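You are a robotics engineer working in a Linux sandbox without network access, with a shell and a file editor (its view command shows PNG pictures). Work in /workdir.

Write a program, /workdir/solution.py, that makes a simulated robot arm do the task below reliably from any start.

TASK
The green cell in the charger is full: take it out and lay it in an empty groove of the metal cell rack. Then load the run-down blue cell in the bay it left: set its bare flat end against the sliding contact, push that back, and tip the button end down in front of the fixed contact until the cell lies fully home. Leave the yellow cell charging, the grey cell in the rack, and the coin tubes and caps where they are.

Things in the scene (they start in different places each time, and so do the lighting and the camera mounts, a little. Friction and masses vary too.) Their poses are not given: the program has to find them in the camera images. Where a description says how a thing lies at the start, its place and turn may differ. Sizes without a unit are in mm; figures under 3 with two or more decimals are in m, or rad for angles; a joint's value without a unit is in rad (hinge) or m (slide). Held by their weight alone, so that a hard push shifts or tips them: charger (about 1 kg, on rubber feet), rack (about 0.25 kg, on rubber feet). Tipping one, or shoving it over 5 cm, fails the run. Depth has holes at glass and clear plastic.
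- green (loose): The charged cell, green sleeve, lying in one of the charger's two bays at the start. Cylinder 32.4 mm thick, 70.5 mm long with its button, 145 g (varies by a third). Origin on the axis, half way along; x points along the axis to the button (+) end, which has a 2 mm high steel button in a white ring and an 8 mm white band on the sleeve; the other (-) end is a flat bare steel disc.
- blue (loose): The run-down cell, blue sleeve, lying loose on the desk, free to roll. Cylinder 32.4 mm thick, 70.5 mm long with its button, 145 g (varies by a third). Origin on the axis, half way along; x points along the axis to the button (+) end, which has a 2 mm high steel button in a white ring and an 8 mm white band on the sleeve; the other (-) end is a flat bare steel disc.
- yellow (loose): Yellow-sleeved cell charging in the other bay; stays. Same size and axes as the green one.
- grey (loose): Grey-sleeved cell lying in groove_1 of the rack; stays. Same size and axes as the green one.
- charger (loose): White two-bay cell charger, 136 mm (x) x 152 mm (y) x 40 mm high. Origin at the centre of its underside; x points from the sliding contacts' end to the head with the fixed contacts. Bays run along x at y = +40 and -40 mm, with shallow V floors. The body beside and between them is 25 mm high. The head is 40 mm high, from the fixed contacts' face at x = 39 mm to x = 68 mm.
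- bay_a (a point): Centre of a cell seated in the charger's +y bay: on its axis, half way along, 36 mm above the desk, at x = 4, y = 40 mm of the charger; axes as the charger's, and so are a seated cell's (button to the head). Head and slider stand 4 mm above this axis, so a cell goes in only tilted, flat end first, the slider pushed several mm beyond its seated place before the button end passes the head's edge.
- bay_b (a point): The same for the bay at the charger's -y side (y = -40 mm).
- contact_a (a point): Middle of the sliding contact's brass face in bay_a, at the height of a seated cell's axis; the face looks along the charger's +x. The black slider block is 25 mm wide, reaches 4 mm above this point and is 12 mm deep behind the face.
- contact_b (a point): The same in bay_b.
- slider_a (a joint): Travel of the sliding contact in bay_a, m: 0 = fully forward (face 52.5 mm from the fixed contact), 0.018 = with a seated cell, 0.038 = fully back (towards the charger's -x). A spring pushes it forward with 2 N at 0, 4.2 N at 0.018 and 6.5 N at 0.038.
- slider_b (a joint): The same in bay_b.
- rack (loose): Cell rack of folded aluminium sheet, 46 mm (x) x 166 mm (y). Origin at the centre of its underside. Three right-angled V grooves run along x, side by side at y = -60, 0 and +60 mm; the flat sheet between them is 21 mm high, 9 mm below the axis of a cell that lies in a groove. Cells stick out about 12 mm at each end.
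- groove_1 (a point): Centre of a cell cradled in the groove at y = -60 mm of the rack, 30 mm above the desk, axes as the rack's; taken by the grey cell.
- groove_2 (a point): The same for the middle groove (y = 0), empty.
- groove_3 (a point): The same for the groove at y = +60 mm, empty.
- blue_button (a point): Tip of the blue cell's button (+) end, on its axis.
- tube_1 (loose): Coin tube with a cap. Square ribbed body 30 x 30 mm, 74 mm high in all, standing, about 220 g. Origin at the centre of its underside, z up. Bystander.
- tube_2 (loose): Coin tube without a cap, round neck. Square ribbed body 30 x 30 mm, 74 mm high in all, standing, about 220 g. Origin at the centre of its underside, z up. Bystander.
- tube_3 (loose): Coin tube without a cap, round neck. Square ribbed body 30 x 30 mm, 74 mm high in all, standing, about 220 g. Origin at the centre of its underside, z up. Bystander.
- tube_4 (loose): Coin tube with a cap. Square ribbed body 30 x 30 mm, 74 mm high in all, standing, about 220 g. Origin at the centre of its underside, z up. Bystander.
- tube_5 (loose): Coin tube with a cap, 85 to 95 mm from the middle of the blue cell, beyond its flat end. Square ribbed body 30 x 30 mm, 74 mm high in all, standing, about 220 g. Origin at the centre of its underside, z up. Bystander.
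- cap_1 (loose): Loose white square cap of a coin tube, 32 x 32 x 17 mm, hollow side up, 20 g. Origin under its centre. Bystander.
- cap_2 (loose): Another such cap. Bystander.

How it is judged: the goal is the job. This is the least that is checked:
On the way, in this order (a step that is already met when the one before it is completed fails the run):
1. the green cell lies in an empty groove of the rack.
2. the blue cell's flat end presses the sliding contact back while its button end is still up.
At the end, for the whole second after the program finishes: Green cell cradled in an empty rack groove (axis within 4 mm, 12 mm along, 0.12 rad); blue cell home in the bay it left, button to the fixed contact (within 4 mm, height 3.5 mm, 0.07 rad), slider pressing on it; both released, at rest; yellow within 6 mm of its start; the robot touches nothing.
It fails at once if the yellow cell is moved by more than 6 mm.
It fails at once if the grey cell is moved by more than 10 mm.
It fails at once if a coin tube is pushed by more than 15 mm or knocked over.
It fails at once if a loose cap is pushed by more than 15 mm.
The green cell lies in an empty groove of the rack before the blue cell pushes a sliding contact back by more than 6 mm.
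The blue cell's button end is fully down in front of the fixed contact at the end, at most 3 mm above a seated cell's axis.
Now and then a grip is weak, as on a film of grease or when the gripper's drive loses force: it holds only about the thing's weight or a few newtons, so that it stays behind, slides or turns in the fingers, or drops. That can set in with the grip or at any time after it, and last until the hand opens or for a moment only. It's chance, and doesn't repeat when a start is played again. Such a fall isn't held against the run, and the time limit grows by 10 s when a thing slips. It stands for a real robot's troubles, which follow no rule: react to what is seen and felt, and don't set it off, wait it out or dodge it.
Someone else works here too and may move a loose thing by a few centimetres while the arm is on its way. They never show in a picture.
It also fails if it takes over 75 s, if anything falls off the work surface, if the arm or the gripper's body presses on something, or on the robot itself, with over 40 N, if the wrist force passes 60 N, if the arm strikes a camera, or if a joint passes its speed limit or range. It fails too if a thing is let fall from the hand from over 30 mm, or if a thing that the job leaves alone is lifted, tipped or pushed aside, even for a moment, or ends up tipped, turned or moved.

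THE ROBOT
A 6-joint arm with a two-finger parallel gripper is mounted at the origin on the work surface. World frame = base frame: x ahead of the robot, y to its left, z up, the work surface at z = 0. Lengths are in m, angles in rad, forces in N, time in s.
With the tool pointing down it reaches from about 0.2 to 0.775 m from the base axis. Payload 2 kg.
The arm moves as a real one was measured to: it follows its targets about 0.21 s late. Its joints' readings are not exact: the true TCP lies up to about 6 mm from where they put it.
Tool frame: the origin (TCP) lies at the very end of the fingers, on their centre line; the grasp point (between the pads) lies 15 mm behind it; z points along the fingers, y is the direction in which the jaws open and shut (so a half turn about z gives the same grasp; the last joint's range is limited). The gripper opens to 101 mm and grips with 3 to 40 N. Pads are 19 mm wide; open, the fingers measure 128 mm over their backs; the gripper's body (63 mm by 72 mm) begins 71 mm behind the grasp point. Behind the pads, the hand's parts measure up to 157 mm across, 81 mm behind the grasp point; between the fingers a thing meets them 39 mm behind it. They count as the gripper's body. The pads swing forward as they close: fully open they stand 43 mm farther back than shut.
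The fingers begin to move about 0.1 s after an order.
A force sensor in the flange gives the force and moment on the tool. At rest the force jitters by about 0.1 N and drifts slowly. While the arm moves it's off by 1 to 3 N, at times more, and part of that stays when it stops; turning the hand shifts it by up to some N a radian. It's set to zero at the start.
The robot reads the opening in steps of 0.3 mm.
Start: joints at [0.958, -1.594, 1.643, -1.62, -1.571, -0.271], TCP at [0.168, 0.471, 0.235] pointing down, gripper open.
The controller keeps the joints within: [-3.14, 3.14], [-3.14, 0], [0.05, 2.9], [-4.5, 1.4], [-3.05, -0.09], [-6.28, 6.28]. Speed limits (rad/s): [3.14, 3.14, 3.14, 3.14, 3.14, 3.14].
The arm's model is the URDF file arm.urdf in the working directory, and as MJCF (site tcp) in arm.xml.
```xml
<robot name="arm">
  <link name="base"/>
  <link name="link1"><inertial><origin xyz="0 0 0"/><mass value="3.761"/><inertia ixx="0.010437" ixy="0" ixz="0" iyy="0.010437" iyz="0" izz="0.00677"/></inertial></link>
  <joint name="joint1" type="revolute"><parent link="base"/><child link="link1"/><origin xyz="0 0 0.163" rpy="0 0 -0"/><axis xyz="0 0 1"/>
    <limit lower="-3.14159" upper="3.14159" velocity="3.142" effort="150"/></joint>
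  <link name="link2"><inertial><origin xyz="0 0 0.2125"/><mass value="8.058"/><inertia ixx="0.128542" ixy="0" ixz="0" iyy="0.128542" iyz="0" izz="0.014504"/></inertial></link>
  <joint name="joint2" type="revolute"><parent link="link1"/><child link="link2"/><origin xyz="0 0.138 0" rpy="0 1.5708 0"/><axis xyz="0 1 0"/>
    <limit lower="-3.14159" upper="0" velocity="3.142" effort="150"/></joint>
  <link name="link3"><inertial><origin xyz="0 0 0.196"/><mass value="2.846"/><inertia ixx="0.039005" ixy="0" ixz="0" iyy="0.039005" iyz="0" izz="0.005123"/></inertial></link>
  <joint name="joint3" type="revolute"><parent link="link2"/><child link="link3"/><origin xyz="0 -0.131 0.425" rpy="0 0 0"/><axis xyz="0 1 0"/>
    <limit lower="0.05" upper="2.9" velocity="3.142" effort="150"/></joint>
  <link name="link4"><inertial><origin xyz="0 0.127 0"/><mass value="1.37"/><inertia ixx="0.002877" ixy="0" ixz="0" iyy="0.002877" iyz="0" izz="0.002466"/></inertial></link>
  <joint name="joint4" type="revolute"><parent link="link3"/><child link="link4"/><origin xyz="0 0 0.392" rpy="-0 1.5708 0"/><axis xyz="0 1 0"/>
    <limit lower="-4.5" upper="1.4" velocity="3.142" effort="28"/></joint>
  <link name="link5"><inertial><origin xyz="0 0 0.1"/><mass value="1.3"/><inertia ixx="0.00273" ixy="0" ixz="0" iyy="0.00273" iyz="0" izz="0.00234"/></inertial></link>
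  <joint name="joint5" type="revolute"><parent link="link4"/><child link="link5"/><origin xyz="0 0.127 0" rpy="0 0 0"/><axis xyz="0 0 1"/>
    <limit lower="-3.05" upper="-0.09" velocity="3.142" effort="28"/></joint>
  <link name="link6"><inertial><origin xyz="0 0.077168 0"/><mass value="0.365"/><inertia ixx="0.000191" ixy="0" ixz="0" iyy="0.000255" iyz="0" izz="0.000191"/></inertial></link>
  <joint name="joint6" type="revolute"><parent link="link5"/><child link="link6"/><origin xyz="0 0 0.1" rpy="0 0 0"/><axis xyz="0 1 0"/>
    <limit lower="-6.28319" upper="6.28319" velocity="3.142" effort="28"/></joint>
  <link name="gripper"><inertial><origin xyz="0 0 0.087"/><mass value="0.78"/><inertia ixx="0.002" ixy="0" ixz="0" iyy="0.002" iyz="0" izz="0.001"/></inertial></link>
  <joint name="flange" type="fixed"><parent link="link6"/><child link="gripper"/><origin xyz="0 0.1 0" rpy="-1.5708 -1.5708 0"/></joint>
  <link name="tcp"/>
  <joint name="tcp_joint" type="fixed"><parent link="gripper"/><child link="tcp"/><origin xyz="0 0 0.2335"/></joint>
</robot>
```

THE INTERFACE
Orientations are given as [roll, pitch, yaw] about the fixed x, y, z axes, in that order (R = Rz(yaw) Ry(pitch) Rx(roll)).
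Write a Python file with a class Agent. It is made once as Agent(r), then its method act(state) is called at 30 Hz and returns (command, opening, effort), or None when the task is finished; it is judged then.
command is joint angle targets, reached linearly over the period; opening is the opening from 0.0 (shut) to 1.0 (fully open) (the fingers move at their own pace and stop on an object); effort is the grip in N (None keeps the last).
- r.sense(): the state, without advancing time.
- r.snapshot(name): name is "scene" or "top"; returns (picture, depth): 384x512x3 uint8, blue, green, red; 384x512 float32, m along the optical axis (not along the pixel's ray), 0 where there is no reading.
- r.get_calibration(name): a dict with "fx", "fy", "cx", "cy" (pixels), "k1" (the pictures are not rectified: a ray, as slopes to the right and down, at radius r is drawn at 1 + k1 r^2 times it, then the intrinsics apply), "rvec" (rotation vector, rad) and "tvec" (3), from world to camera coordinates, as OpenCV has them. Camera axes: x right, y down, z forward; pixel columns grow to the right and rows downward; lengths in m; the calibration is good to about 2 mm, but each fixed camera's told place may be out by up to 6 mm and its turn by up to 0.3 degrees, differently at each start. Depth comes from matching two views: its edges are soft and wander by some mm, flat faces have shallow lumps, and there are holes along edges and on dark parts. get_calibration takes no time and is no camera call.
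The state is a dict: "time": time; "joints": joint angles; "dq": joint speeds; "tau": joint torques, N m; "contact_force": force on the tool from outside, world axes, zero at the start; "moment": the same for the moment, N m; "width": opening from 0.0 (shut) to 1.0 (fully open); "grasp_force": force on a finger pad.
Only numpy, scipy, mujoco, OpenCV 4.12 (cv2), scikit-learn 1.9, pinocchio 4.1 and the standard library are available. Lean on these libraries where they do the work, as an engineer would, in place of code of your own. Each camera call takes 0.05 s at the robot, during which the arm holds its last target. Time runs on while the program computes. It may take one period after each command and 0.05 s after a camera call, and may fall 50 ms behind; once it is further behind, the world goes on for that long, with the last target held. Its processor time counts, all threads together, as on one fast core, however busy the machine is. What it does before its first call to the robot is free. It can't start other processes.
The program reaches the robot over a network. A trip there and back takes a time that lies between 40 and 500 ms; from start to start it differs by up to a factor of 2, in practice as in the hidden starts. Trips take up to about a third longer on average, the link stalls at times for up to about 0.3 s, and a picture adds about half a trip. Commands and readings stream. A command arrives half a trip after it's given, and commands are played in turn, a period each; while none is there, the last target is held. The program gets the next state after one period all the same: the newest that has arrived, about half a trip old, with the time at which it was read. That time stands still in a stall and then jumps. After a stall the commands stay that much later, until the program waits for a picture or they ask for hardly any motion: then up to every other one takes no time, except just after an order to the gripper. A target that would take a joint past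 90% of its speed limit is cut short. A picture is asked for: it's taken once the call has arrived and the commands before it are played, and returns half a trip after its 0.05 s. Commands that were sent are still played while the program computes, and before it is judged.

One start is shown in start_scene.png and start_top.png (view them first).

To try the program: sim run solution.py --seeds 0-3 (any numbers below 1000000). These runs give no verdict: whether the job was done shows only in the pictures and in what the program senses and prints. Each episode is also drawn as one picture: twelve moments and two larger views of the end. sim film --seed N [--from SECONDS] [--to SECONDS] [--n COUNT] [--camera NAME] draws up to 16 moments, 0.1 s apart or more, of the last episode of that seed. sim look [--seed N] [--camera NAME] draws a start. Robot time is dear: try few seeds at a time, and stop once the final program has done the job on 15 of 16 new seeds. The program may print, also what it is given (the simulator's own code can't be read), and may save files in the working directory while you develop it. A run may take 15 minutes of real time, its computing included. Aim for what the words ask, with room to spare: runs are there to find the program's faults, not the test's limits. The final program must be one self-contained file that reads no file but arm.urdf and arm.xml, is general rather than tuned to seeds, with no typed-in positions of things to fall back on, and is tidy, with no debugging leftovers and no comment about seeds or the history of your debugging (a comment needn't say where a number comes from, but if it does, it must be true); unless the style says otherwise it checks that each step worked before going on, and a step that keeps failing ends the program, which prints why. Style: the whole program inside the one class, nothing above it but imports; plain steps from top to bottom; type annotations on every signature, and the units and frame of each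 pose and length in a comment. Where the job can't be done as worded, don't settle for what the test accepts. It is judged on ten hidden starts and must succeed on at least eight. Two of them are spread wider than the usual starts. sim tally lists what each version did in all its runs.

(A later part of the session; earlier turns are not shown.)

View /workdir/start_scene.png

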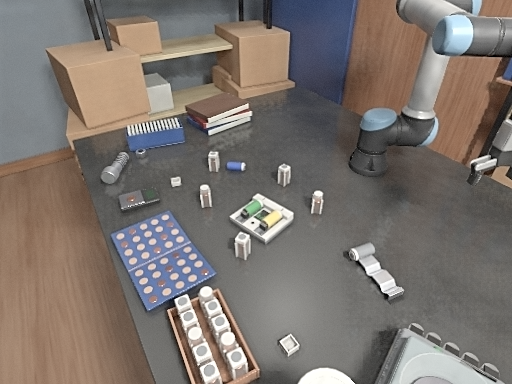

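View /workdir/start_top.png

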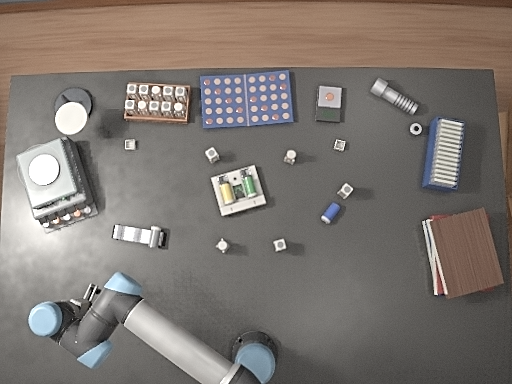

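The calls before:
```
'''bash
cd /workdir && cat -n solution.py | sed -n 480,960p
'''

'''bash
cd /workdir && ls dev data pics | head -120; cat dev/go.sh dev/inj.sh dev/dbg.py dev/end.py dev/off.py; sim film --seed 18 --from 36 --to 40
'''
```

```text
   480	    # ------------------------------------------------------------------ planning
   481	
   482	    def plan_grasp(self, cell: np.ndarray) -> tuple[np.ndarray, float, float]:
   483	        """Tool pose (m, world), opening (m) and expected width (m) for a cell (m, world): across
   484	        its middle if there is room, else nearer an end, else by its two ends."""
   485	        # Each option: cost (m of room), place along the cell (m), turn (rad), how far the
   486	        # fingertips go past its axis (m), opening (m), width (m).
   487	        options = [(abs(along) / 8 + (0.058 - opening) / 10 + (0.007 - deep) / 3,
   488	                    along, 0.0, deep, opening, 2 * self.RADIUS)
   489	                   for along, deep, opening in product((0, -0.009, 0.009, -0.017, 0.017),
   490	                                                       (0.007, 0.004), (0.058, 0.048, 0.041))]
   491	        options += [(0.007, 0.0, np.pi / 2, 0.007, wide, 2 * self.HALF) for wide in (0.088, 0.081)]
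   492	        obstacles, plans = self.obstacles(cell), []  # m, world
   493	        for cost, along, turn, deep, opening, width in options:
   494	            tool = cell @ self.pose([along, 0, -deep - self.shortfall(width)], turn) @ self.DOWN
   495	            room = min(self.clearance(tool, opening, width, obstacles), 0.003)  # m
   496	            plans.append((room - cost, room, tool, opening, width))
   497	        _, room, tool, opening, width = max(plans, key=lambda plan: plan[0])
   498	        if room < -0.010:
   499	            raise self.Setback("there is no room for the fingers around it")
   500	        return self.nearer_way(tool, self.tool()), opening, width
   501	
   502	    def obstacles(self, cell: np.ndarray, with_rack: bool = True) -> np.ndarray:
   503	        """Points (m, world) on top of all that stands around the cell at cell (m, world)."""
   504	        heights = self.height_map()  # m
   505	        index = np.argwhere(heights > 0.016)
   506	        points = np.c_[self.MAP_CORNER + self.MAP_STEP * index, heights[tuple(index.T)]]  # m, world
   507	        # Depth smears outlines, so known things are cut out generously and put back from their sizes.
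   508	        for pose, half in ((cell, (0.050, 0.036, 0.024)),  # m, world; m, own frame
   509	                           (self.charger, (0.078, 0.086, 0.062)),
   510	                           (self.rack, (0.044, 0.093, 0.056))):
   511	            points = points[(np.abs(self.carry(np.linalg.inv(pose), points)) > half).any(1)]
   512	        across, along = np.linspace(-1, 1, 24), np.linspace(-1, 1, 12)
   513	        body = self.box(68 * across, 76 * across, (25,))  # m, charger frame
   514	        head = self.box((39, 46, 53, 60, 68), 76 * across, (40,))  # m, charger frame
   515	        yellow = self.box(42 * along - 3, np.array([-14, 0, 14]) - 1000 * self.bay[1], (52,))  # ditto
   516	        grey = self.box(35 * along, (-75, -60, -45), (46,))  # m, rack frame
   517	        sheet = self.box(23 * along, 83 * across, (21,) if with_rack else (0,))  # m, rack frame
   518	        points = np.vstack([points, self.carry(self.charger, np.vstack([body, head, yellow])),
   519	                            self.carry(self.rack, np.vstack([grey, sheet]))])
   520	        return points[np.linalg.norm(points - cell[:3, 3], axis=1) < 0.3]
   521	
   522	    def clearance(self, tool: np.ndarray, opening: float, width: float,
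   523	                  obstacles: np.ndarray) -> float:
   524	        """Least distance (m; negative: overlap) from obstacles (m, world) to the hand as it comes
   525	        down to tool (m, world) and closes from opening to width (m)."""
   526	        x, y, z = self.carry(np.linalg.inv(tool), obstacles).T  # m, tool frame
   527	        tip = -self.shortfall(width)  # m, tool frame
   528	        # Fingers, links and body, each as half its x size, its outer y and its end z (m, tool frame).
   529	        parts = ((0.0095, opening / 2 + 0.0135, tip), (0.011, opening / 2 + 0.030, tip - 0.035),
   530	                 (0.032, 0.045, -0.086))
   531	        return min(np.maximum.reduce([np.abs(x) - half, np.abs(y) - outer, z - end]).min(initial=0.1)
   532	                   for half, outer, end in parts)
   533	
   534	    def free_spot(self) -> np.ndarray:
   535	        """The nearest place (x, y in m, world) with room to lay a cell down and grasp it again."""
   536	        free = (cv2.blur(self.height_map(), (3, 3)) < 0.010).astype(np.uint8)
   537	        room = cv2.distanceTransform(free, cv2.DIST_L2, 3).ravel() * self.MAP_STEP  # m
   538	        spots = self.MAP_CORNER + self.MAP_STEP * np.indices(self.MAP_SIZE).reshape(2, -1).T  # m, world
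   539	        radius = np.hypot(*spots.T)  # m
   540	        handy = (radius > 0.35) & (radius < 0.65) & (spots[:, 0] > 0.25)
   541	        worth = 10 * np.minimum(room, 0.07) - np.linalg.norm(spots - self.tool()[:2, 3], axis=1)
   542	        return spots[handy][np.argmax(worth[handy])]
   543	
   544	    @staticmethod
   545	    def swing(width: float) -> float:
   546	        """Angle (rad) of the gripper's 55 mm links from the tool's z axis at an opening (m)."""
   547	        return float(np.arcsin(0.058 + width / 0.11))
   548	
   549	    def shortfall(self, width: float) -> float:
   550	        """How far (m) the fingertips stand behind the TCP at an opening (m)."""
   551	        return 0.055 * (np.cos(self.swing(0)) - np.cos(self.swing(width)))
   552	
   553	    def holding(self, cell: np.ndarray) -> np.ndarray:
   554	        """Tool pose (m, world) that puts the held cell at cell (m, world)."""
   555	        return cell @ np.linalg.inv(self.held)
   556	
   557	    def cell_pose(self) -> np.ndarray:
   558	        """Pose (m, world) of the held cell."""
   559	        return self.tool(self.state["joints"]) @ self.held
   560	
   561	    def raised(self, tool: np.ndarray) -> np.ndarray:
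   562	        """A tool pose (m, world) taken straight up or down to travel height."""
   563	        return self.pose([0, 0, self.TRAVEL_Z - tool[2, 3]]) @ tool
   564	
   565	    def nearer_way(self, tool: np.ndarray, other: np.ndarray) -> np.ndarray:
   566	        """A tool pose or its half turn, whichever is nearer to the other tool pose (m, world)."""
   567	        return tool if tool[:2, 1] @ other[:2, 1] >= 0 else tool @ self.pose(yaw=np.pi)
   568	
   569	    # ------------------------------------------------------------------ motion
   570	
   571	    def tool(self, joints: np.ndarray | None = None) -> np.ndarray:
   572	        """Pose (m, world) of the TCP at joints (rad), by default the commanded ones."""
   573	        self.data.qpos[:] = self.joints if joints is None else joints
   574	        mujoco.mj_kinematics(self.model, self.data)
   575	        tool = np.eye(4)
   576	        tool[:3, :3] = self.data.site("tcp").xmat.reshape(3, 3)
   577	        tool[:3, 3] = self.data.site("tcp").xpos + self.offset
   578	        return tool
   579	
   580	    def solve(self, tool: np.ndarray, joints: np.ndarray) -> np.ndarray:
   581	        """Joints (rad) near the given ones that put the TCP at tool (m, world)."""
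   582	        jacobian, site = np.zeros((6, 6)), self.model.site("tcp").id
   583	        for _ in range(20):
   584	            now = self.tool(joints)  # m, world
   585	            turn = Rotation.from_matrix(tool[:3, :3] @ now[:3, :3].T).as_rotvec()  # rad, world
   586	            error = np.r_[tool[:3, 3] - now[:3, 3], turn]
   587	            if np.abs(error).max() < 1e-6 and 0.15 < joints[2] < 2.85:
   588	                return joints
   589	            mujoco.mj_comPos(self.model, self.data)
   590	            mujoco.mj_jacSite(self.model, self.data, jacobian[:3], jacobian[3:], site)
   591	            joints = joints + np.linalg.solve(jacobian, error)
   592	        raise self.Setback("a pose is out of the arm's reach")
   593	
   594	    def move(self, goal: np.ndarray, speed: float = 0.3, guard: float = np.inf) -> Iterator[None]:
   595	        """Take the TCP straight to goal (m, world) at a mean speed (m/s); guard as in follow()."""
   596	        ends = []  # world: place (m), lean of the hand (rotation vector, rad), spin about it (rad)
   597	        for tool in (self.tool(), goal):
   598	            lean = Rotation.align_vectors(tool[:3, 2], [0, 0, -1])[0]
   599	            upright = lean.as_matrix().T @ tool[:3, :3]
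   600	            ends.append(np.r_[tool[:3, 3], lean.as_rotvec(), self.heading(upright)])
   601	        start, end = ends
   602	        spin = (end[6] - start[6] + np.pi) % (2 * np.pi) - np.pi  # rad
   603	        sweep = np.arctan2(end[1], end[0]) - np.arctan2(start[1], start[0])  # rad, about the base
   604	        if abs(spin) > 0.7 and abs(self.joints[5] + sweep - spin) > 5.0:
   605	            spin -= 2 * np.pi * np.sign(spin)  # The long way round keeps the last joint in range.
   606	        end[6] = start[6] + spin
   607	        path = [self.nudges(knot[None, :6])[0] @ self.pose(yaw=knot[6]) @ self.DOWN  # m, world
   608	                for knot in np.linspace(start, end, 12)]
   609	        yield from self.follow(path, np.linalg.norm(end[:3] - start[:3]) / speed, guard)
   610	
   611	    def follow(self, path: list[np.ndarray], seconds: float, guard: float) -> Iterator[None]:
   612	        """Run smoothly along tool poses (m, world). Stops with a setback if the held cell is lost
   613	        or the force on the tool changes by more than guard (N)."""
   614	        knots = [self.joints]  # rad
   615	        for tool in path[1:]:
   616	            knots.append(self.solve(tool, knots[-1]))
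   617	        curve = CubicSpline(np.linspace(0, 1, len(knots)), knots)
   618	        steepest = np.abs(np.diff(knots, axis=0)).max() * (len(knots) - 1)  # rad per whole path
   619	        seconds = max(seconds, steepest / 1.3, 0.4)
   620	        free = self.force(5)  # N, world
   621	        for t in np.linspace(0, 1, int(seconds * self.RATE) + 1)[1:]:
   622	            self.joints = curve(t ** 3 * (10 - 15 * t + 6 * t * t))
   623	            yield
   624	            self.check_width()
   625	            if np.linalg.norm(self.force(3) - free) > guard:
   626	                self.joints = np.array(self.state["joints"])
   627	                raise self.Setback("the hand met something")
   628	
   629	    def wait(self, seconds: float) -> Iterator[None]:
   630	        """Hold the last command."""
   631	        for _ in range(round(seconds * self.RATE)):
   632	            yield
   633	
   634	    def wait_for_arm(self) -> Iterator[None]:
   635	        """Hold until the arm has caught up with its command."""
   636	        for _ in range(self.RATE):
   637	            if np.abs(self.state["joints"] - self.joints).max() < 0.0007:
   638	                return
   639	            yield
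   640	            self.check_width()
   641	
   642	    def wait_for_fingers(self) -> Iterator[None]:
   643	        """Hold until the fingers have acted on an order and stand still."""
   644	        yield from self.wait(0.25)
   645	        width, since = self.width(), self.state["time"]  # m; s
   646	        while self.state["time"] - since < 0.15:
   647	            yield
   648	            if abs(self.width() - width) > 0.0005:
   649	                width, since = self.width(), self.state["time"]
   650	
   651	    def force(self, count: int) -> np.ndarray:
   652	        """The force on the tool (N, world) as the median of the last count readings."""
   653	        return np.median([state["contact_force"] for state in self.history[-count:]], axis=0)
   654	
   655	    def width(self) -> float:
   656	        """The gap between the pads (m)."""
   657	        return self.state["width"] * self.STROKE
   658	
   659	    # ------------------------------------------------------------------ finding things
   660	
   661	    def look(self) -> None:
   662	        """Take a picture with each camera."""
   663	        self.views = [self.make_view(name, *self.robot.snapshot(name)) for name in ("top", "scene")]
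   664	        self.state = self.robot.sense()
   665	
   666	    def find_all(self, least: float) -> None:
   667	        """Find the charger, the rack and the two cells, each with a match of at least least."""
   668	        self.look()
   669	        top, heights = self.views[0], self.height_map()
   670	        poses = []  # m, world
   671	        for name, solids, model in (("charger", self.charger_solids(), self.charger_model()),
   672	                                    ("rack", self.rack_solids(), self.rack_model())):
   673	            pose = self.spot(heights, solids)
   674	            tries = pose @ self.grid([0.02, 0.02, 0, 0, 0, 0.3], 0.005, 0.075)  # m, world
   675	            pose, support = self.fit([top], model, self.search([top], model, pose, tries)[0], self.ON_DESK)
   676	            if support < least:
   677	                raise self.Setback(f"the {name} cannot be made out")
   678	            poses.append(pose)
   679	        self.charger, self.rack = poses
   680	        sleeves = np.stack([self.project(top, self.charger, self.barrel() / 2 + bay) for bay in self.BAYS])
   681	        self.bay = self.BAYS[np.argmax(self.sample(top["green"], sleeves).mean(1))]
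   682	        self.cells = {"green": self.charger @ self.pose(self.bay), "blue": self.find_cell([top], "blue", least)}
   683	        others = (top["blue"] > 0.7 * self.TINTED).astype(np.uint8)
   684	        around = self.project(top, self.cells["blue"], 1.5 * self.barrel()).astype(np.int32)  # pixels
   685	        self.backdrop["blue"] = cv2.fillConvexPoly(others, cv2.convexHull(around), 0) > 0
   686	
   687	    def refresh(self) -> None:
   688	        """Follow the charger and the rack in the latest pictures."""
   689	        poses = []  # m, world
   690	        for name, model, pose in (("charger", self.charger_model(), self.charger),
   691	                                  ("rack", self.rack_model(), self.rack)):
   692	            rough = self.moved(model, pose)  # m, world
   693	            seen, support = self.fit(self.views, model, pose if rough is None else rough, self.ON_DESK)
   694	            poses.append(seen if support > 0.5 and not self.near(seen, pose, [0.0025] * 3, 0.03) else pose)
   695	            if not self.near(poses[-1], pose, [0.005] * 3, 0.1):
   696	                self.say(f"the {name} has moved by {np.linalg.norm((seen - pose)[:3, 3]) * 1000:.0f} mm")
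   697	        self.charger, self.rack = poses
   698	
   699	    def moved(self, model: list[tuple], pose: np.ndarray) -> np.ndarray | None:
   700	        """A pose that suits the latest pictures clearly better than pose (both m, world), if any."""
   701	        close = pose @ self.grid([0.003, 0.003, 0, 0, 0, 0], 0.003)  # m, world
   702	        wide = pose @ self.grid([0.06, 0.06, 0, 0, 0, 0.3], 0.005)  # m, world
   703	        _, before = self.search(self.views, model, pose, close)
< truncated lines 225-274 >
...      whiteness += 15 * ways[:, :3, 0] @ self.cells[tint][:3, 0]
   754	        return ways[np.argmax(whiteness)]
   755	
   756	    def find_held(self, tint: str) -> np.ndarray:
   757	        """Pose (m, tool frame) of the held cell, measured against the hand in the same pictures.
   758	        The pads leave it free to slide along and out of them and to turn between them."""
   759	        self.find_hand(0.006)
   760	        model = self.held_model(tint)
   761	        before = self.pose(self.seen_offset - self.offset) @ self.cell_pose()  # m, world
   762	        close = before @ self.grid([0.003, 0.002, 0.002, 0, 0, 0], 0.002)  # m, world
   763	        wide = before @ self.grid([0.032, 0, 0.012, 0, 1.2, 0], 0.004, 0.15)  # m, world
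   764	        _, unmoved = self.search(self.views, model, before, close)
   765	        other, best = self.search(self.views, model, before, wide)
   766	        cell, _ = self.fit(self.views, model, other if best > unmoved + 0.055 else before,
   767	                           [0.005, 0.001, 0.003, 0, 0.08, 0])
   768	        shift = np.linalg.inv(before) @ cell  # m, cell frame
   769	        return self.held @ self.pose([shift[0, 3], 0, shift[2, 3]], pitch=-np.arcsin(shift[2, 0]))
   770	
   771	    def height_map(self) -> np.ndarray:
   772	        """Heights (m) of what stands within reach; the first index is x, the second y (world)."""
   773	        total, weight = np.zeros((2, self.MAP_SIZE[0] * self.MAP_SIZE[1]))
   774	        for view, trust in zip(self.views, (1.0, 2.0)):
   775	            points = self.cloud(view)  # m, world
   776	            index = np.rint((points[:, :2] - self.MAP_CORNER) / self.MAP_STEP).astype(int)
   777	            keep = ((index >= 0) & (index < self.MAP_SIZE)).all(1) & (points[:, 2] < 0.085)
   778	            keep &= np.hypot(points[:, 0], points[:, 1]) < self.REACH + 0.08
   779	            squares = np.ravel_multi_index(index[keep].T, self.MAP_SIZE)
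   780	            total += trust * np.bincount(squares, points[keep, 2], len(total))
   781	            weight += trust * np.bincount(squares, None, len(total))
   782	        total, weight = (cv2.GaussianBlur(layer.reshape(self.MAP_SIZE), (0, 0), 0.6)
   783	                         for layer in (total, weight))
   784	        return (total / np.maximum(weight, 1e-3)).astype(np.float32)
   785	
   786	    def spot(self, heights: np.ndarray, solids: list[np.ndarray]) -> np.ndarray:
   787	        """Rough pose (m, world) of the thing made of solids (m, own frame) in a height map."""
   788	        found, margin = [], 23  # squares around the template's middle
   789	        for yaw in np.arange(40) * np.pi / 20:
   790	            template = np.zeros((2 * margin + 1,) * 2, np.float32)  # m
   791	            for solid in sorted(solids, key=lambda part: part[:, 2].max()):
   792	                squares = self.carry(self.pose(yaw=yaw), solid)[:, 1::-1] / self.MAP_STEP + margin
   793	                hull = cv2.convexHull(np.rint(squares).astype(np.int32))
   794	                cv2.fillConvexPoly(template, hull, float(solid[:, 2].max()) - 0.005)
   795	            area = cv2.dilate((template > 0).astype(np.float32), np.ones((5, 5), np.uint8))
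   796	            misfit = (cv2.matchTemplate(heights ** 2, area, cv2.TM_CCORR) + np.sum(template ** 2)
   797	                      - 2 * cv2.matchTemplate(heights, template, cv2.TM_CCORR)) / area.sum()
   798	            value, _, corner, _ = cv2.minMaxLoc(misfit)
   799	            centre = self.MAP_CORNER + self.MAP_STEP * (np.array(corner[::-1]) + margin)  # m, world
   800	            found.append((value, self.pose([*centre, 0], yaw)))
   801	        return min(found, key=lambda result: result[0])[1]
   802	
   803	    # ------------------------------------------------------------------ models
   804	    # A model is a list of (shape, its pose in the thing's frame in m). A shape is (tint, convex
   805	    # parts that stand out in that tint, convex parts that may hide them), as corner points in m.
   806	
   807	    def charger_solids(self) -> list[np.ndarray]:
   808	        """The charger's body, head and cells (m, charger frame)."""
   809	        return [self.box((-68, 68), (-76, 76), (2, 25)), self.box((39, 68), (-76, 76), (25, 40)),
   810	                *(self.barrel() + bay for bay in self.BAYS)]
   811	
   812	    def charger_model(self) -> list[tuple]:
   813	        """The charger's outline and its top faces: the light decides which of them shows better."""
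   814	        body, head, *cells = self.charger_solids()
   815	        faces = [self.box((-68, 39), (-76, 76), (25,)), self.box((39, 68), (-76, 76), (40,))]
   816	        return [(("light", parts, cells), np.eye(4)) for parts in ([body, head], faces)]
   817	
   818	    def rack_solids(self) -> list[np.ndarray]:
   819	        """The rack's facets and the grey cell (m, rack frame)."""
   820	        grooves = [(y + dy, z) for y in (-60, 0, 60) for dy, z in ((-14, 21), (0, 7), (14, 21))]  # mm
   821	        folds = [self.box((-23, 23), (y,), (z,)) for y, z in [(-83, 21), *grooves, (83, 21)]]
   822	        return [np.vstack(pair) for pair in zip(folds, folds[1:])] + [self.barrel() + self.GROOVES[0]]
   823	
   824	    def rack_model(self) -> list[tuple]:
   825	        """The outline of the rack with the grey cell."""
   826	        return [(("light", self.rack_solids(), []), np.eye(4))]
   827	
   828	    def cell_model(self, tint: str, at: np.ndarray | None = None) -> list[tuple]:
   829	        """The coloured sleeve of a cell, alone or at a pose (m) in another thing's frame."""
   830	        return [((tint, [self.barrel()], []), np.eye(4) if at is None else at)]
   831	
   832	    def held_model(self, tint: str) -> list[tuple]:
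   833	        """The held cell's sleeve, and the pads and links that may hide it."""
   834	        pad = self.box((-11, 11), (16, 30), (-40, -2))  # m, tool frame
   835	        link = np.vstack([self.box((-13, 13), (26, 46), (-48,)),  # m, tool frame
   836	                          self.box((-13, 13), (10, 30), (-100,))])
   837	        covers = [self.carry(np.linalg.inv(self.held), part * [1, side, 1])  # m, cell frame
   838	                  for part, side in product((pad, link), (-1, 1))]
   839	        return [((tint, [self.barrel()], covers), np.eye(4))]
   840	
   841	    def hand_model(self) -> list[tuple]:
   842	        """The gripper's light housing and link plates as they stand now (m, tool frame)."""
   843	        housing = np.vstack([self.box((-18.5, 18.5), (-32, 32), (-189, -137)),
   844	                             self.box((-14, 14), (-36.5, 36.5), (-189, -137))])
   845	        plate = np.vstack([self.box((-2.5, 2.5), (-8, 8), (13, 58)),  # m from its pivot
   846	                           self.box((-2.5, 2.5), (-3.5, 3.5), (63,))])
   847	        plate = Rotation.from_euler("x", -self.swing(self.width())).apply(plate) + [0.0085, 0.0173, -0.109]
   848	        plates = [plate * [x, y, 1] for x, y in product((-1, 1), (-1, 1))]
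   849	        return [(("light", [housing, *plates], []), np.eye(4))]
   850	
   851	    # ------------------------------------------------------------------ matching models to pictures
   852	
   853	    def search(self, views: list[dict], model: list[tuple], pose: np.ndarray,
   854	               tries: np.ndarray) -> tuple[np.ndarray, float]:
   855	        """The pose among tries at which a model's outline, as it looks at pose (all m, world),
   856	        best meets the pictures' edges, and its score (at most 1)."""
   857	        score, count = np.zeros(len(tries)), 0
   858	        for view, (shape, at) in product(views, model):
   859	            points, normals = self.outline(view, shape, pose @ at)
   860	            if len(points) < 8:
   861	                continue
   862	            stride = 1 + len(points) // 60
   863	            points, normals = self.carry(at, points[::stride]), normals[::stride].astype(np.float32)
   864	            if ("slopes", shape[0]) not in view:
   865	                smooth = cv2.GaussianBlur(view[shape[0]], (0, 0), 0.7)
   866	                view["slopes", shape[0]] = cv2.merge(np.gradient(smooth)[::-1])
   867	            slopes = self.sample(view["slopes", shape[0]], self.project(view, tries, points))
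   868	            rise = slopes[..., 0] * normals[:, 0] + slopes[..., 1] * normals[:, 1]
   869	            score += np.tanh(rise / 25).sum(1)
   870	            count += len(points)
   871	        best = int(np.argmax(score))
   872	        return tries[best], float(score[best]) / max(count, 25)
   873	
   874	    def fit(self, views: list[dict], model: list[tuple], pose: np.ndarray,
   875	            spread: ArrayLike) -> tuple[np.ndarray, float]:
   876	        """Refine a model's pose (m, world) until its outline meets the pictures' edges. spread is
   877	        how far it may be out along and about its own axes (m, rad). Returns the pose and its
   878	        support: the share of the outline that found an edge."""
   879	        step = np.zeros(6)  # in units of spread
   880	        for reach in (2.5, 2.0, 1.5):  # pixels
   881	            probes = pose @ self.nudges((step + np.vstack([np.zeros(6), 0.01 * np.eye(6)])) * spread)
   882	            rows, gaps, weights = [], [], []
   883	            for view, (shape, at) in product(views, model):
   884	                points, normals, found, weight = self.edges(view, shape, probes[0] @ at, reach)
   885	                gap = ((found - self.project(view, probes @ at, points)) * normals).sum(-1)  # pixels
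   886	                rows.append((gap[0] - gap[1:]).T / 0.01)
   887	                gaps.append(gap[0] + rows[-1] @ step)
   888	                weights.append(weight)
   889	            rows, gaps, weights = np.vstack(rows), np.concatenate(gaps), np.concatenate(weights)
   890	            misses = np.zeros(len(gaps))  # pixels
   891	            for _ in range(5):
   892	                weighted = rows.T * weights / (1 + (misses / 0.6) ** 2)
   893	                step = np.linalg.solve(weighted @ rows + np.eye(6), weighted @ gaps)
   894	                misses = gaps - rows @ step
   895	        met = np.sum((weights > 0.2) & (np.abs(misses) < 1))
   896	        return pose @ self.nudges((step * spread)[None])[0], float(met) / max(len(gaps), 25)
   897	
   898	    def edges(self, view: dict, shape: tuple, pose: np.ndarray, reach: float) -> tuple:
   899	        """For a shape at pose (m, world): outline points (m, own frame), their normals, the edges
   900	        found within reach of them (both pixels), and a weight for each (0: no edge)."""
   901	        points, normals = self.outline(view, shape, pose)
   902	        if not len(points):
   903	            return points, normals, normals, np.zeros(0)
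   904	        pixels = self.project(view, pose, points)
   905	        offsets = np.arange(-reach - 0.5, reach + 0.51, 0.125)  # pixels
   906	        lines = pixels[:, None] + offsets[:, None] * normals[:, None]
   907	        levels = self.sample(view[shape[0]], lines, cv2.INTER_CUBIC)
   908	        rise = levels[:, 8:] - levels[:, :-8]
   909	        peak = rise.argmax(1)
   910	        weights = np.clip((rise.max(1) - 10) / 30, 0, 1) * (peak > 0) * (peak < rise.shape[1] - 1)
   911	        return points, normals, pixels + offsets[peak + 4, None] * normals, weights
   912	
   913	    def outline(self, view: dict, shape: tuple, pose: np.ndarray) -> tuple[np.ndarray, np.ndarray]:
   914	        """Visible points (m, own frame) on the outline of a shape at pose (m, world), and their
   915	        inward normals in the picture."""
   916	        tint, parts, covers = shape
   917	        sleeve = []
   918	        if tint != "light":  # A cell's tint shows on the half that faces the camera, up to the band.
   919	            eye = np.linalg.inv(view["pose"] @ pose)[:3, 3]  # m, cell frame
   920	            arc = np.arctan2(eye[2], eye[1]) + np.linspace(-np.pi / 2, np.pi / 2, 7)  # rad
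   921	            sleeve = [np.vstack([self.ring(-self.HALF, arc), self.ring(self.HALF - 0.0115, arc[::-1])])]
   922	            covers = [cover for cover in covers if cover.mean(0) @ eye > 0]
   923	        loops = sleeve + [part[cv2.convexHull(self.project(view, pose, part), returnPoints=False)[:, 0]]
   924	                          for part in parts[len(sleeve):] + covers]  # m, own frame
   925	        polygons = [self.project(view, pose, loop) for loop in loops]  # pixels
   926	        points, normals = [], []
   927	        for index, (loop, polygon) in enumerate(zip(loops[:len(parts)], polygons)):
   928	            sides = np.roll(polygon, -1, 0) - polygon  # pixels
   929	            lengths = np.linalg.norm(sides, axis=1) + 1e-6  # pixels
   930	            ends = np.cumsum(lengths)
   931	            along = np.arange(0.75, ends[-1], 1.5)  # pixels
   932	            side = np.searchsorted(ends, along)
   933	            back = ((ends[side] - along) / lengths[side])[:, None]
   934	            spots = back * loop[side] + (1 - back) * np.roll(loop, -1, 0)[side]  # m, own frame
   935	            inward = (sides / lengths[:, None])[side, ::-1] * [-1, 1]
   936	            inward *= np.sign(cv2.contourArea(polygon, oriented=True))
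   937	            others = polygons[:index] + polygons[index + 1:]
   938	            free = [all(cv2.pointPolygonTest(other, pixel, False) < 0 for other in others)
   939	                    for pixel in (self.project(view, pose, spots) - inward).tolist()]
   940	            points.append(spots[free])
   941	            normals.append(inward[free])
   942	        points, normals = np.vstack(points), np.vstack(normals)
   943	        if not len(points):
   944	            return points, normals
   945	        pixels = self.project(view, pose, points)[None]
   946	        nearest = self.sample(view["nearest"], pixels, cv2.INTER_NEAREST)[0]  # m from the camera
   947	        clear = nearest > self.carry(view["pose"] @ pose, points)[:, 2] - 0.07
   948	        return points[clear], normals[clear]
   949	
   950	    # ------------------------------------------------------------------ cameras
   951	
   952	    def load_camera(self, name: str) -> dict:
   953	        """A camera's calibration, its camera-from-world pose (m) and the ray of each pixel."""
   954	        camera = dict(self.robot.get_calibration(name))
   955	        camera["pose"] = self.nudges(np.r_[camera["tvec"], camera["rvec"]][None])[0]
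   956	        matrix = np.array([[camera["fx"], 0, camera["cx"]], [0, camera["fy"], camera["cy"]], [0, 0, 1]])
   957	        pixels = np.dstack(np.meshgrid(np.arange(512.0), np.arange(384.0))).reshape(-1, 1, 2)
   958	        slopes = cv2.undistortPoints(pixels, matrix, np.array([camera["k1"], 0, 0, 0]))
   959	        camera["rays"] = np.dstack([slopes.reshape(384, 512, 2), np.ones((384, 512))])
   960	        return camera
```

```text
data:
e1.pkl
e2.pkl
r0.pkl
r1.pkl
r10.pkl
r11.pkl
r12.pkl
r13.pkl
r14.pkl
r15.pkl
r16.pkl
r17.pkl
r2.pkl
r3.pkl
r4.pkl
r5.pkl
r6.pkl
r7.pkl
r8.pkl
r9.pkl
s0.pkl
s1.pkl
s10.pkl
s11.pkl
s12.pkl
s13.pkl
s14.pkl
s3.pkl
s4.pkl
s5.pkl
s6.pkl
s7.pkl
s8.pkl
s9.pkl
top_10.png
top_11.png
top_12.png
top_13.png
top_14.png
top_15.png
top_16.png
top_17.png
top_18.png
top_19.png
top_20.png
top_21.png
top_22.png
top_3.png
top_4.png
top_5.png
top_6.png
top_7.png
top_8.png
top_9.png

dev:
base.py
cap.py
dbg.py
e1.py
e2.py
end.py
fp.py
go.sh
head.py
inj.py
inj.sh
lg.py
m.py
occ.py
off.py
run.py
shift.py
t1.py
t10.py
t11.py
t12.py
t13.py
t2.py
t3.py
t4.py
t5.py
t6.py
t7.py
t8.py
t9.py
touch.py
util.py
v.py
v2.py
v3.py
vision.py
vision2.py
yel.py

pics:
a.png
b.png
film_17_0.png
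film_21_1.png
film_21_2.png
film_21_3.png
film_21_4.png
film_25_1.png
film_25_5.png
film_25_6.png
film_25_7.png
film_29_10.png
film_29_6.png
film_29_8.png
film_29_9.png
film_30_11.png
film_31_12.png
film_32_12.png
film_33_13.png
film_34_14.png
film_35_14.png
film_36_15.png
film_37_16.png
cd /workdir; cat solution.py dev/dbg.py $2 > dev/run.py; sim run dev/run.py --seeds $1 > /tmp/o 2>&1; grep -v KEY /tmp/o
awk '/^seed [0-9]+:/{s=$2; sub(":","",s)} /KEY/{print "mv data/tmp"$2".pkl data/r"s".pkl"}' /tmp/o | sh
cd /workdir; (cat dev/inj.py; echo "MODE=$2") > dev/m.py; echo "== $2"; sh dev/go.sh $1 dev/m.py | grep -v "printed\|^1 run"


import pickle, os
Base=Agent
def f5(T): return np.round(np.r_[T[:3,3]*1e3,np.degrees(np.arctan2(T[1,0],T[0,0])),np.degrees(np.arcsin(np.clip(T[2,0],-1,1)))],1).tolist()
class Agent(Base):
    def __init__(self,r):
        super().__init__(r); self.L=[]; self.S=[]; self.raw={}
    def make_view(self,name,p,d):
        self.raw[name]=(p,d); return super().make_view(name,p,d)
    def look(self):
        self.raw={}; super().look()
        self.S.append(dict(im=self.raw,s=self.state,held=self.held,charger=self.charger,rack=self.rack,cells=dict(self.cells),offset=self.offset.copy(),seen_offset=self.seen_offset.copy(),bay=self.bay))
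    def find_held(self,t):
        h=super().find_held(t); self.say(f'  held change {f5(np.linalg.inv(self.held)@h)} look {len(self.S)-1}'); return h
    def find_cell(self,v,t,*x):
        c=super().find_cell(v,t,*x)
        self.say(f'  {t} at {f5(c)} {min(('bay',f5(np.linalg.inv(self.charger@self.pose(self.bay))@c)),('rack',f5(np.linalg.inv(self.rack)@c)),key=lambda x:np.hypot(*x[1][:2]))} look {len(self.S)-1}'); return c
    def plan_grasp(self,c):
        g=super().plan_grasp(c); self.say(f'  grasp {f5(np.linalg.inv(c)@g[0])} {g[1:]}'); return g
    def put_down(self,t,seat):
        yield from super().put_down(t,seat); self.say(f'  touched at {f5(np.linalg.inv(seat)@self.cells[t])}')
    def find_hand(self,span):
        ok=super().find_hand(span); ok or self.say('  HAND NOT SEEN'); return ok
    def dump(self):
        k=int(abs(self.robot.get_calibration('top')['tvec'][0])*1e9)%100000
        pickle.dump(dict(log=self.L,shots=self.S,cal={n:self.robot.get_calibration(n) for n in('scene','top')},scene=self.cameras['scene']['pose']),open(f'/workdir/data/tmp{k}.pkl','wb')); return k
    def act(self,s):
        if not self.L: print('KEY',int(abs(self.robot.get_calibration('top')['tvec'][0])*1e9)%100000)
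        o=super().act(s); self.L.append((s,self.joints.copy(),self.opening,self.effort))
        if o is None or (s["time"]>73 and not getattr(self,"late",0) and not setattr(self,"late",1)) or (len(self.L)>1 and np.linalg.norm(s['contact_force'])>55 and not getattr(self,'dumped',0)): self.dumped=1; self.dump()
        return o
D2=Agent
class Agent(D2):
    once=True
    def clearance(self,tool,opening,width,obs):
        c=super().clearance(tool,opening,width,obs)
        return -.02 if (self.once and not self.armed and self.held is None and width<.05) else c
    def lay_on_desk(self,t):
        self.once=False; yield from super().lay_on_desk(t)
import sys,time; sys.path.insert(0,'dev')
from util import load
exec(open('solution.py').read()+open('dev/dbg.py').read())
np.set_printoptions(precision=1,suppress=True,linewidth=200)
class R:
    def __init__(s,D): s.D=D; s.k=0
    def get_calibration(s,n): return s.D['cal'][n]
    def snapshot(s,n): return s.D['shots'][s.k]['im'][n] if 'shots' in s.D else s.D['im'][n][0]
    def sense(s): return s.D['shots'][s.k]['s'] if 'shots' in s.D else s.D['s0']
def start(name,cls=Base):
    a=cls(R(load(name))); a.state=a.robot.sense(); a.joints=a.state['joints']; list(a.survey()); a.align_cameras(); return a
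def at(a,k):
    a.robot.k=k; sh=a.robot.D['shots'][k]; a.look(); a.joints=a.state['joints']
    for n in('held','charger','rack','offset','seen_offset','bay'): setattr(a,n,sh[n])
    a.cells=dict(sh['cells']); return a
def draw(a,v,model,pose,w=30,S=5):
    i=[x is v for x in a.views].index(True); im=a.robot.snapshot(('top','scene')[i])[0]
    c=a.project(v,pose,np.array([[0,0,0.]]))[0].astype(int)-w; c=np.clip(c,0,[512-2*w,384-2*w])
    t=cv2.resize(im[c[1]:c[1]+2*w,c[0]:c[0]+2*w],None,fx=S,fy=S,interpolation=cv2.INTER_CUBIC)
    for shape,T in model:
        P,n=a.outline(v,shape,pose@T)
        for p in a.project(v,pose@T,P): cv2.circle(t,tuple(((p-c+.5)*S).astype(int)),1,(0,0,255),-1)
    return t
picture: /workdir/pics/part_2_18.png
```

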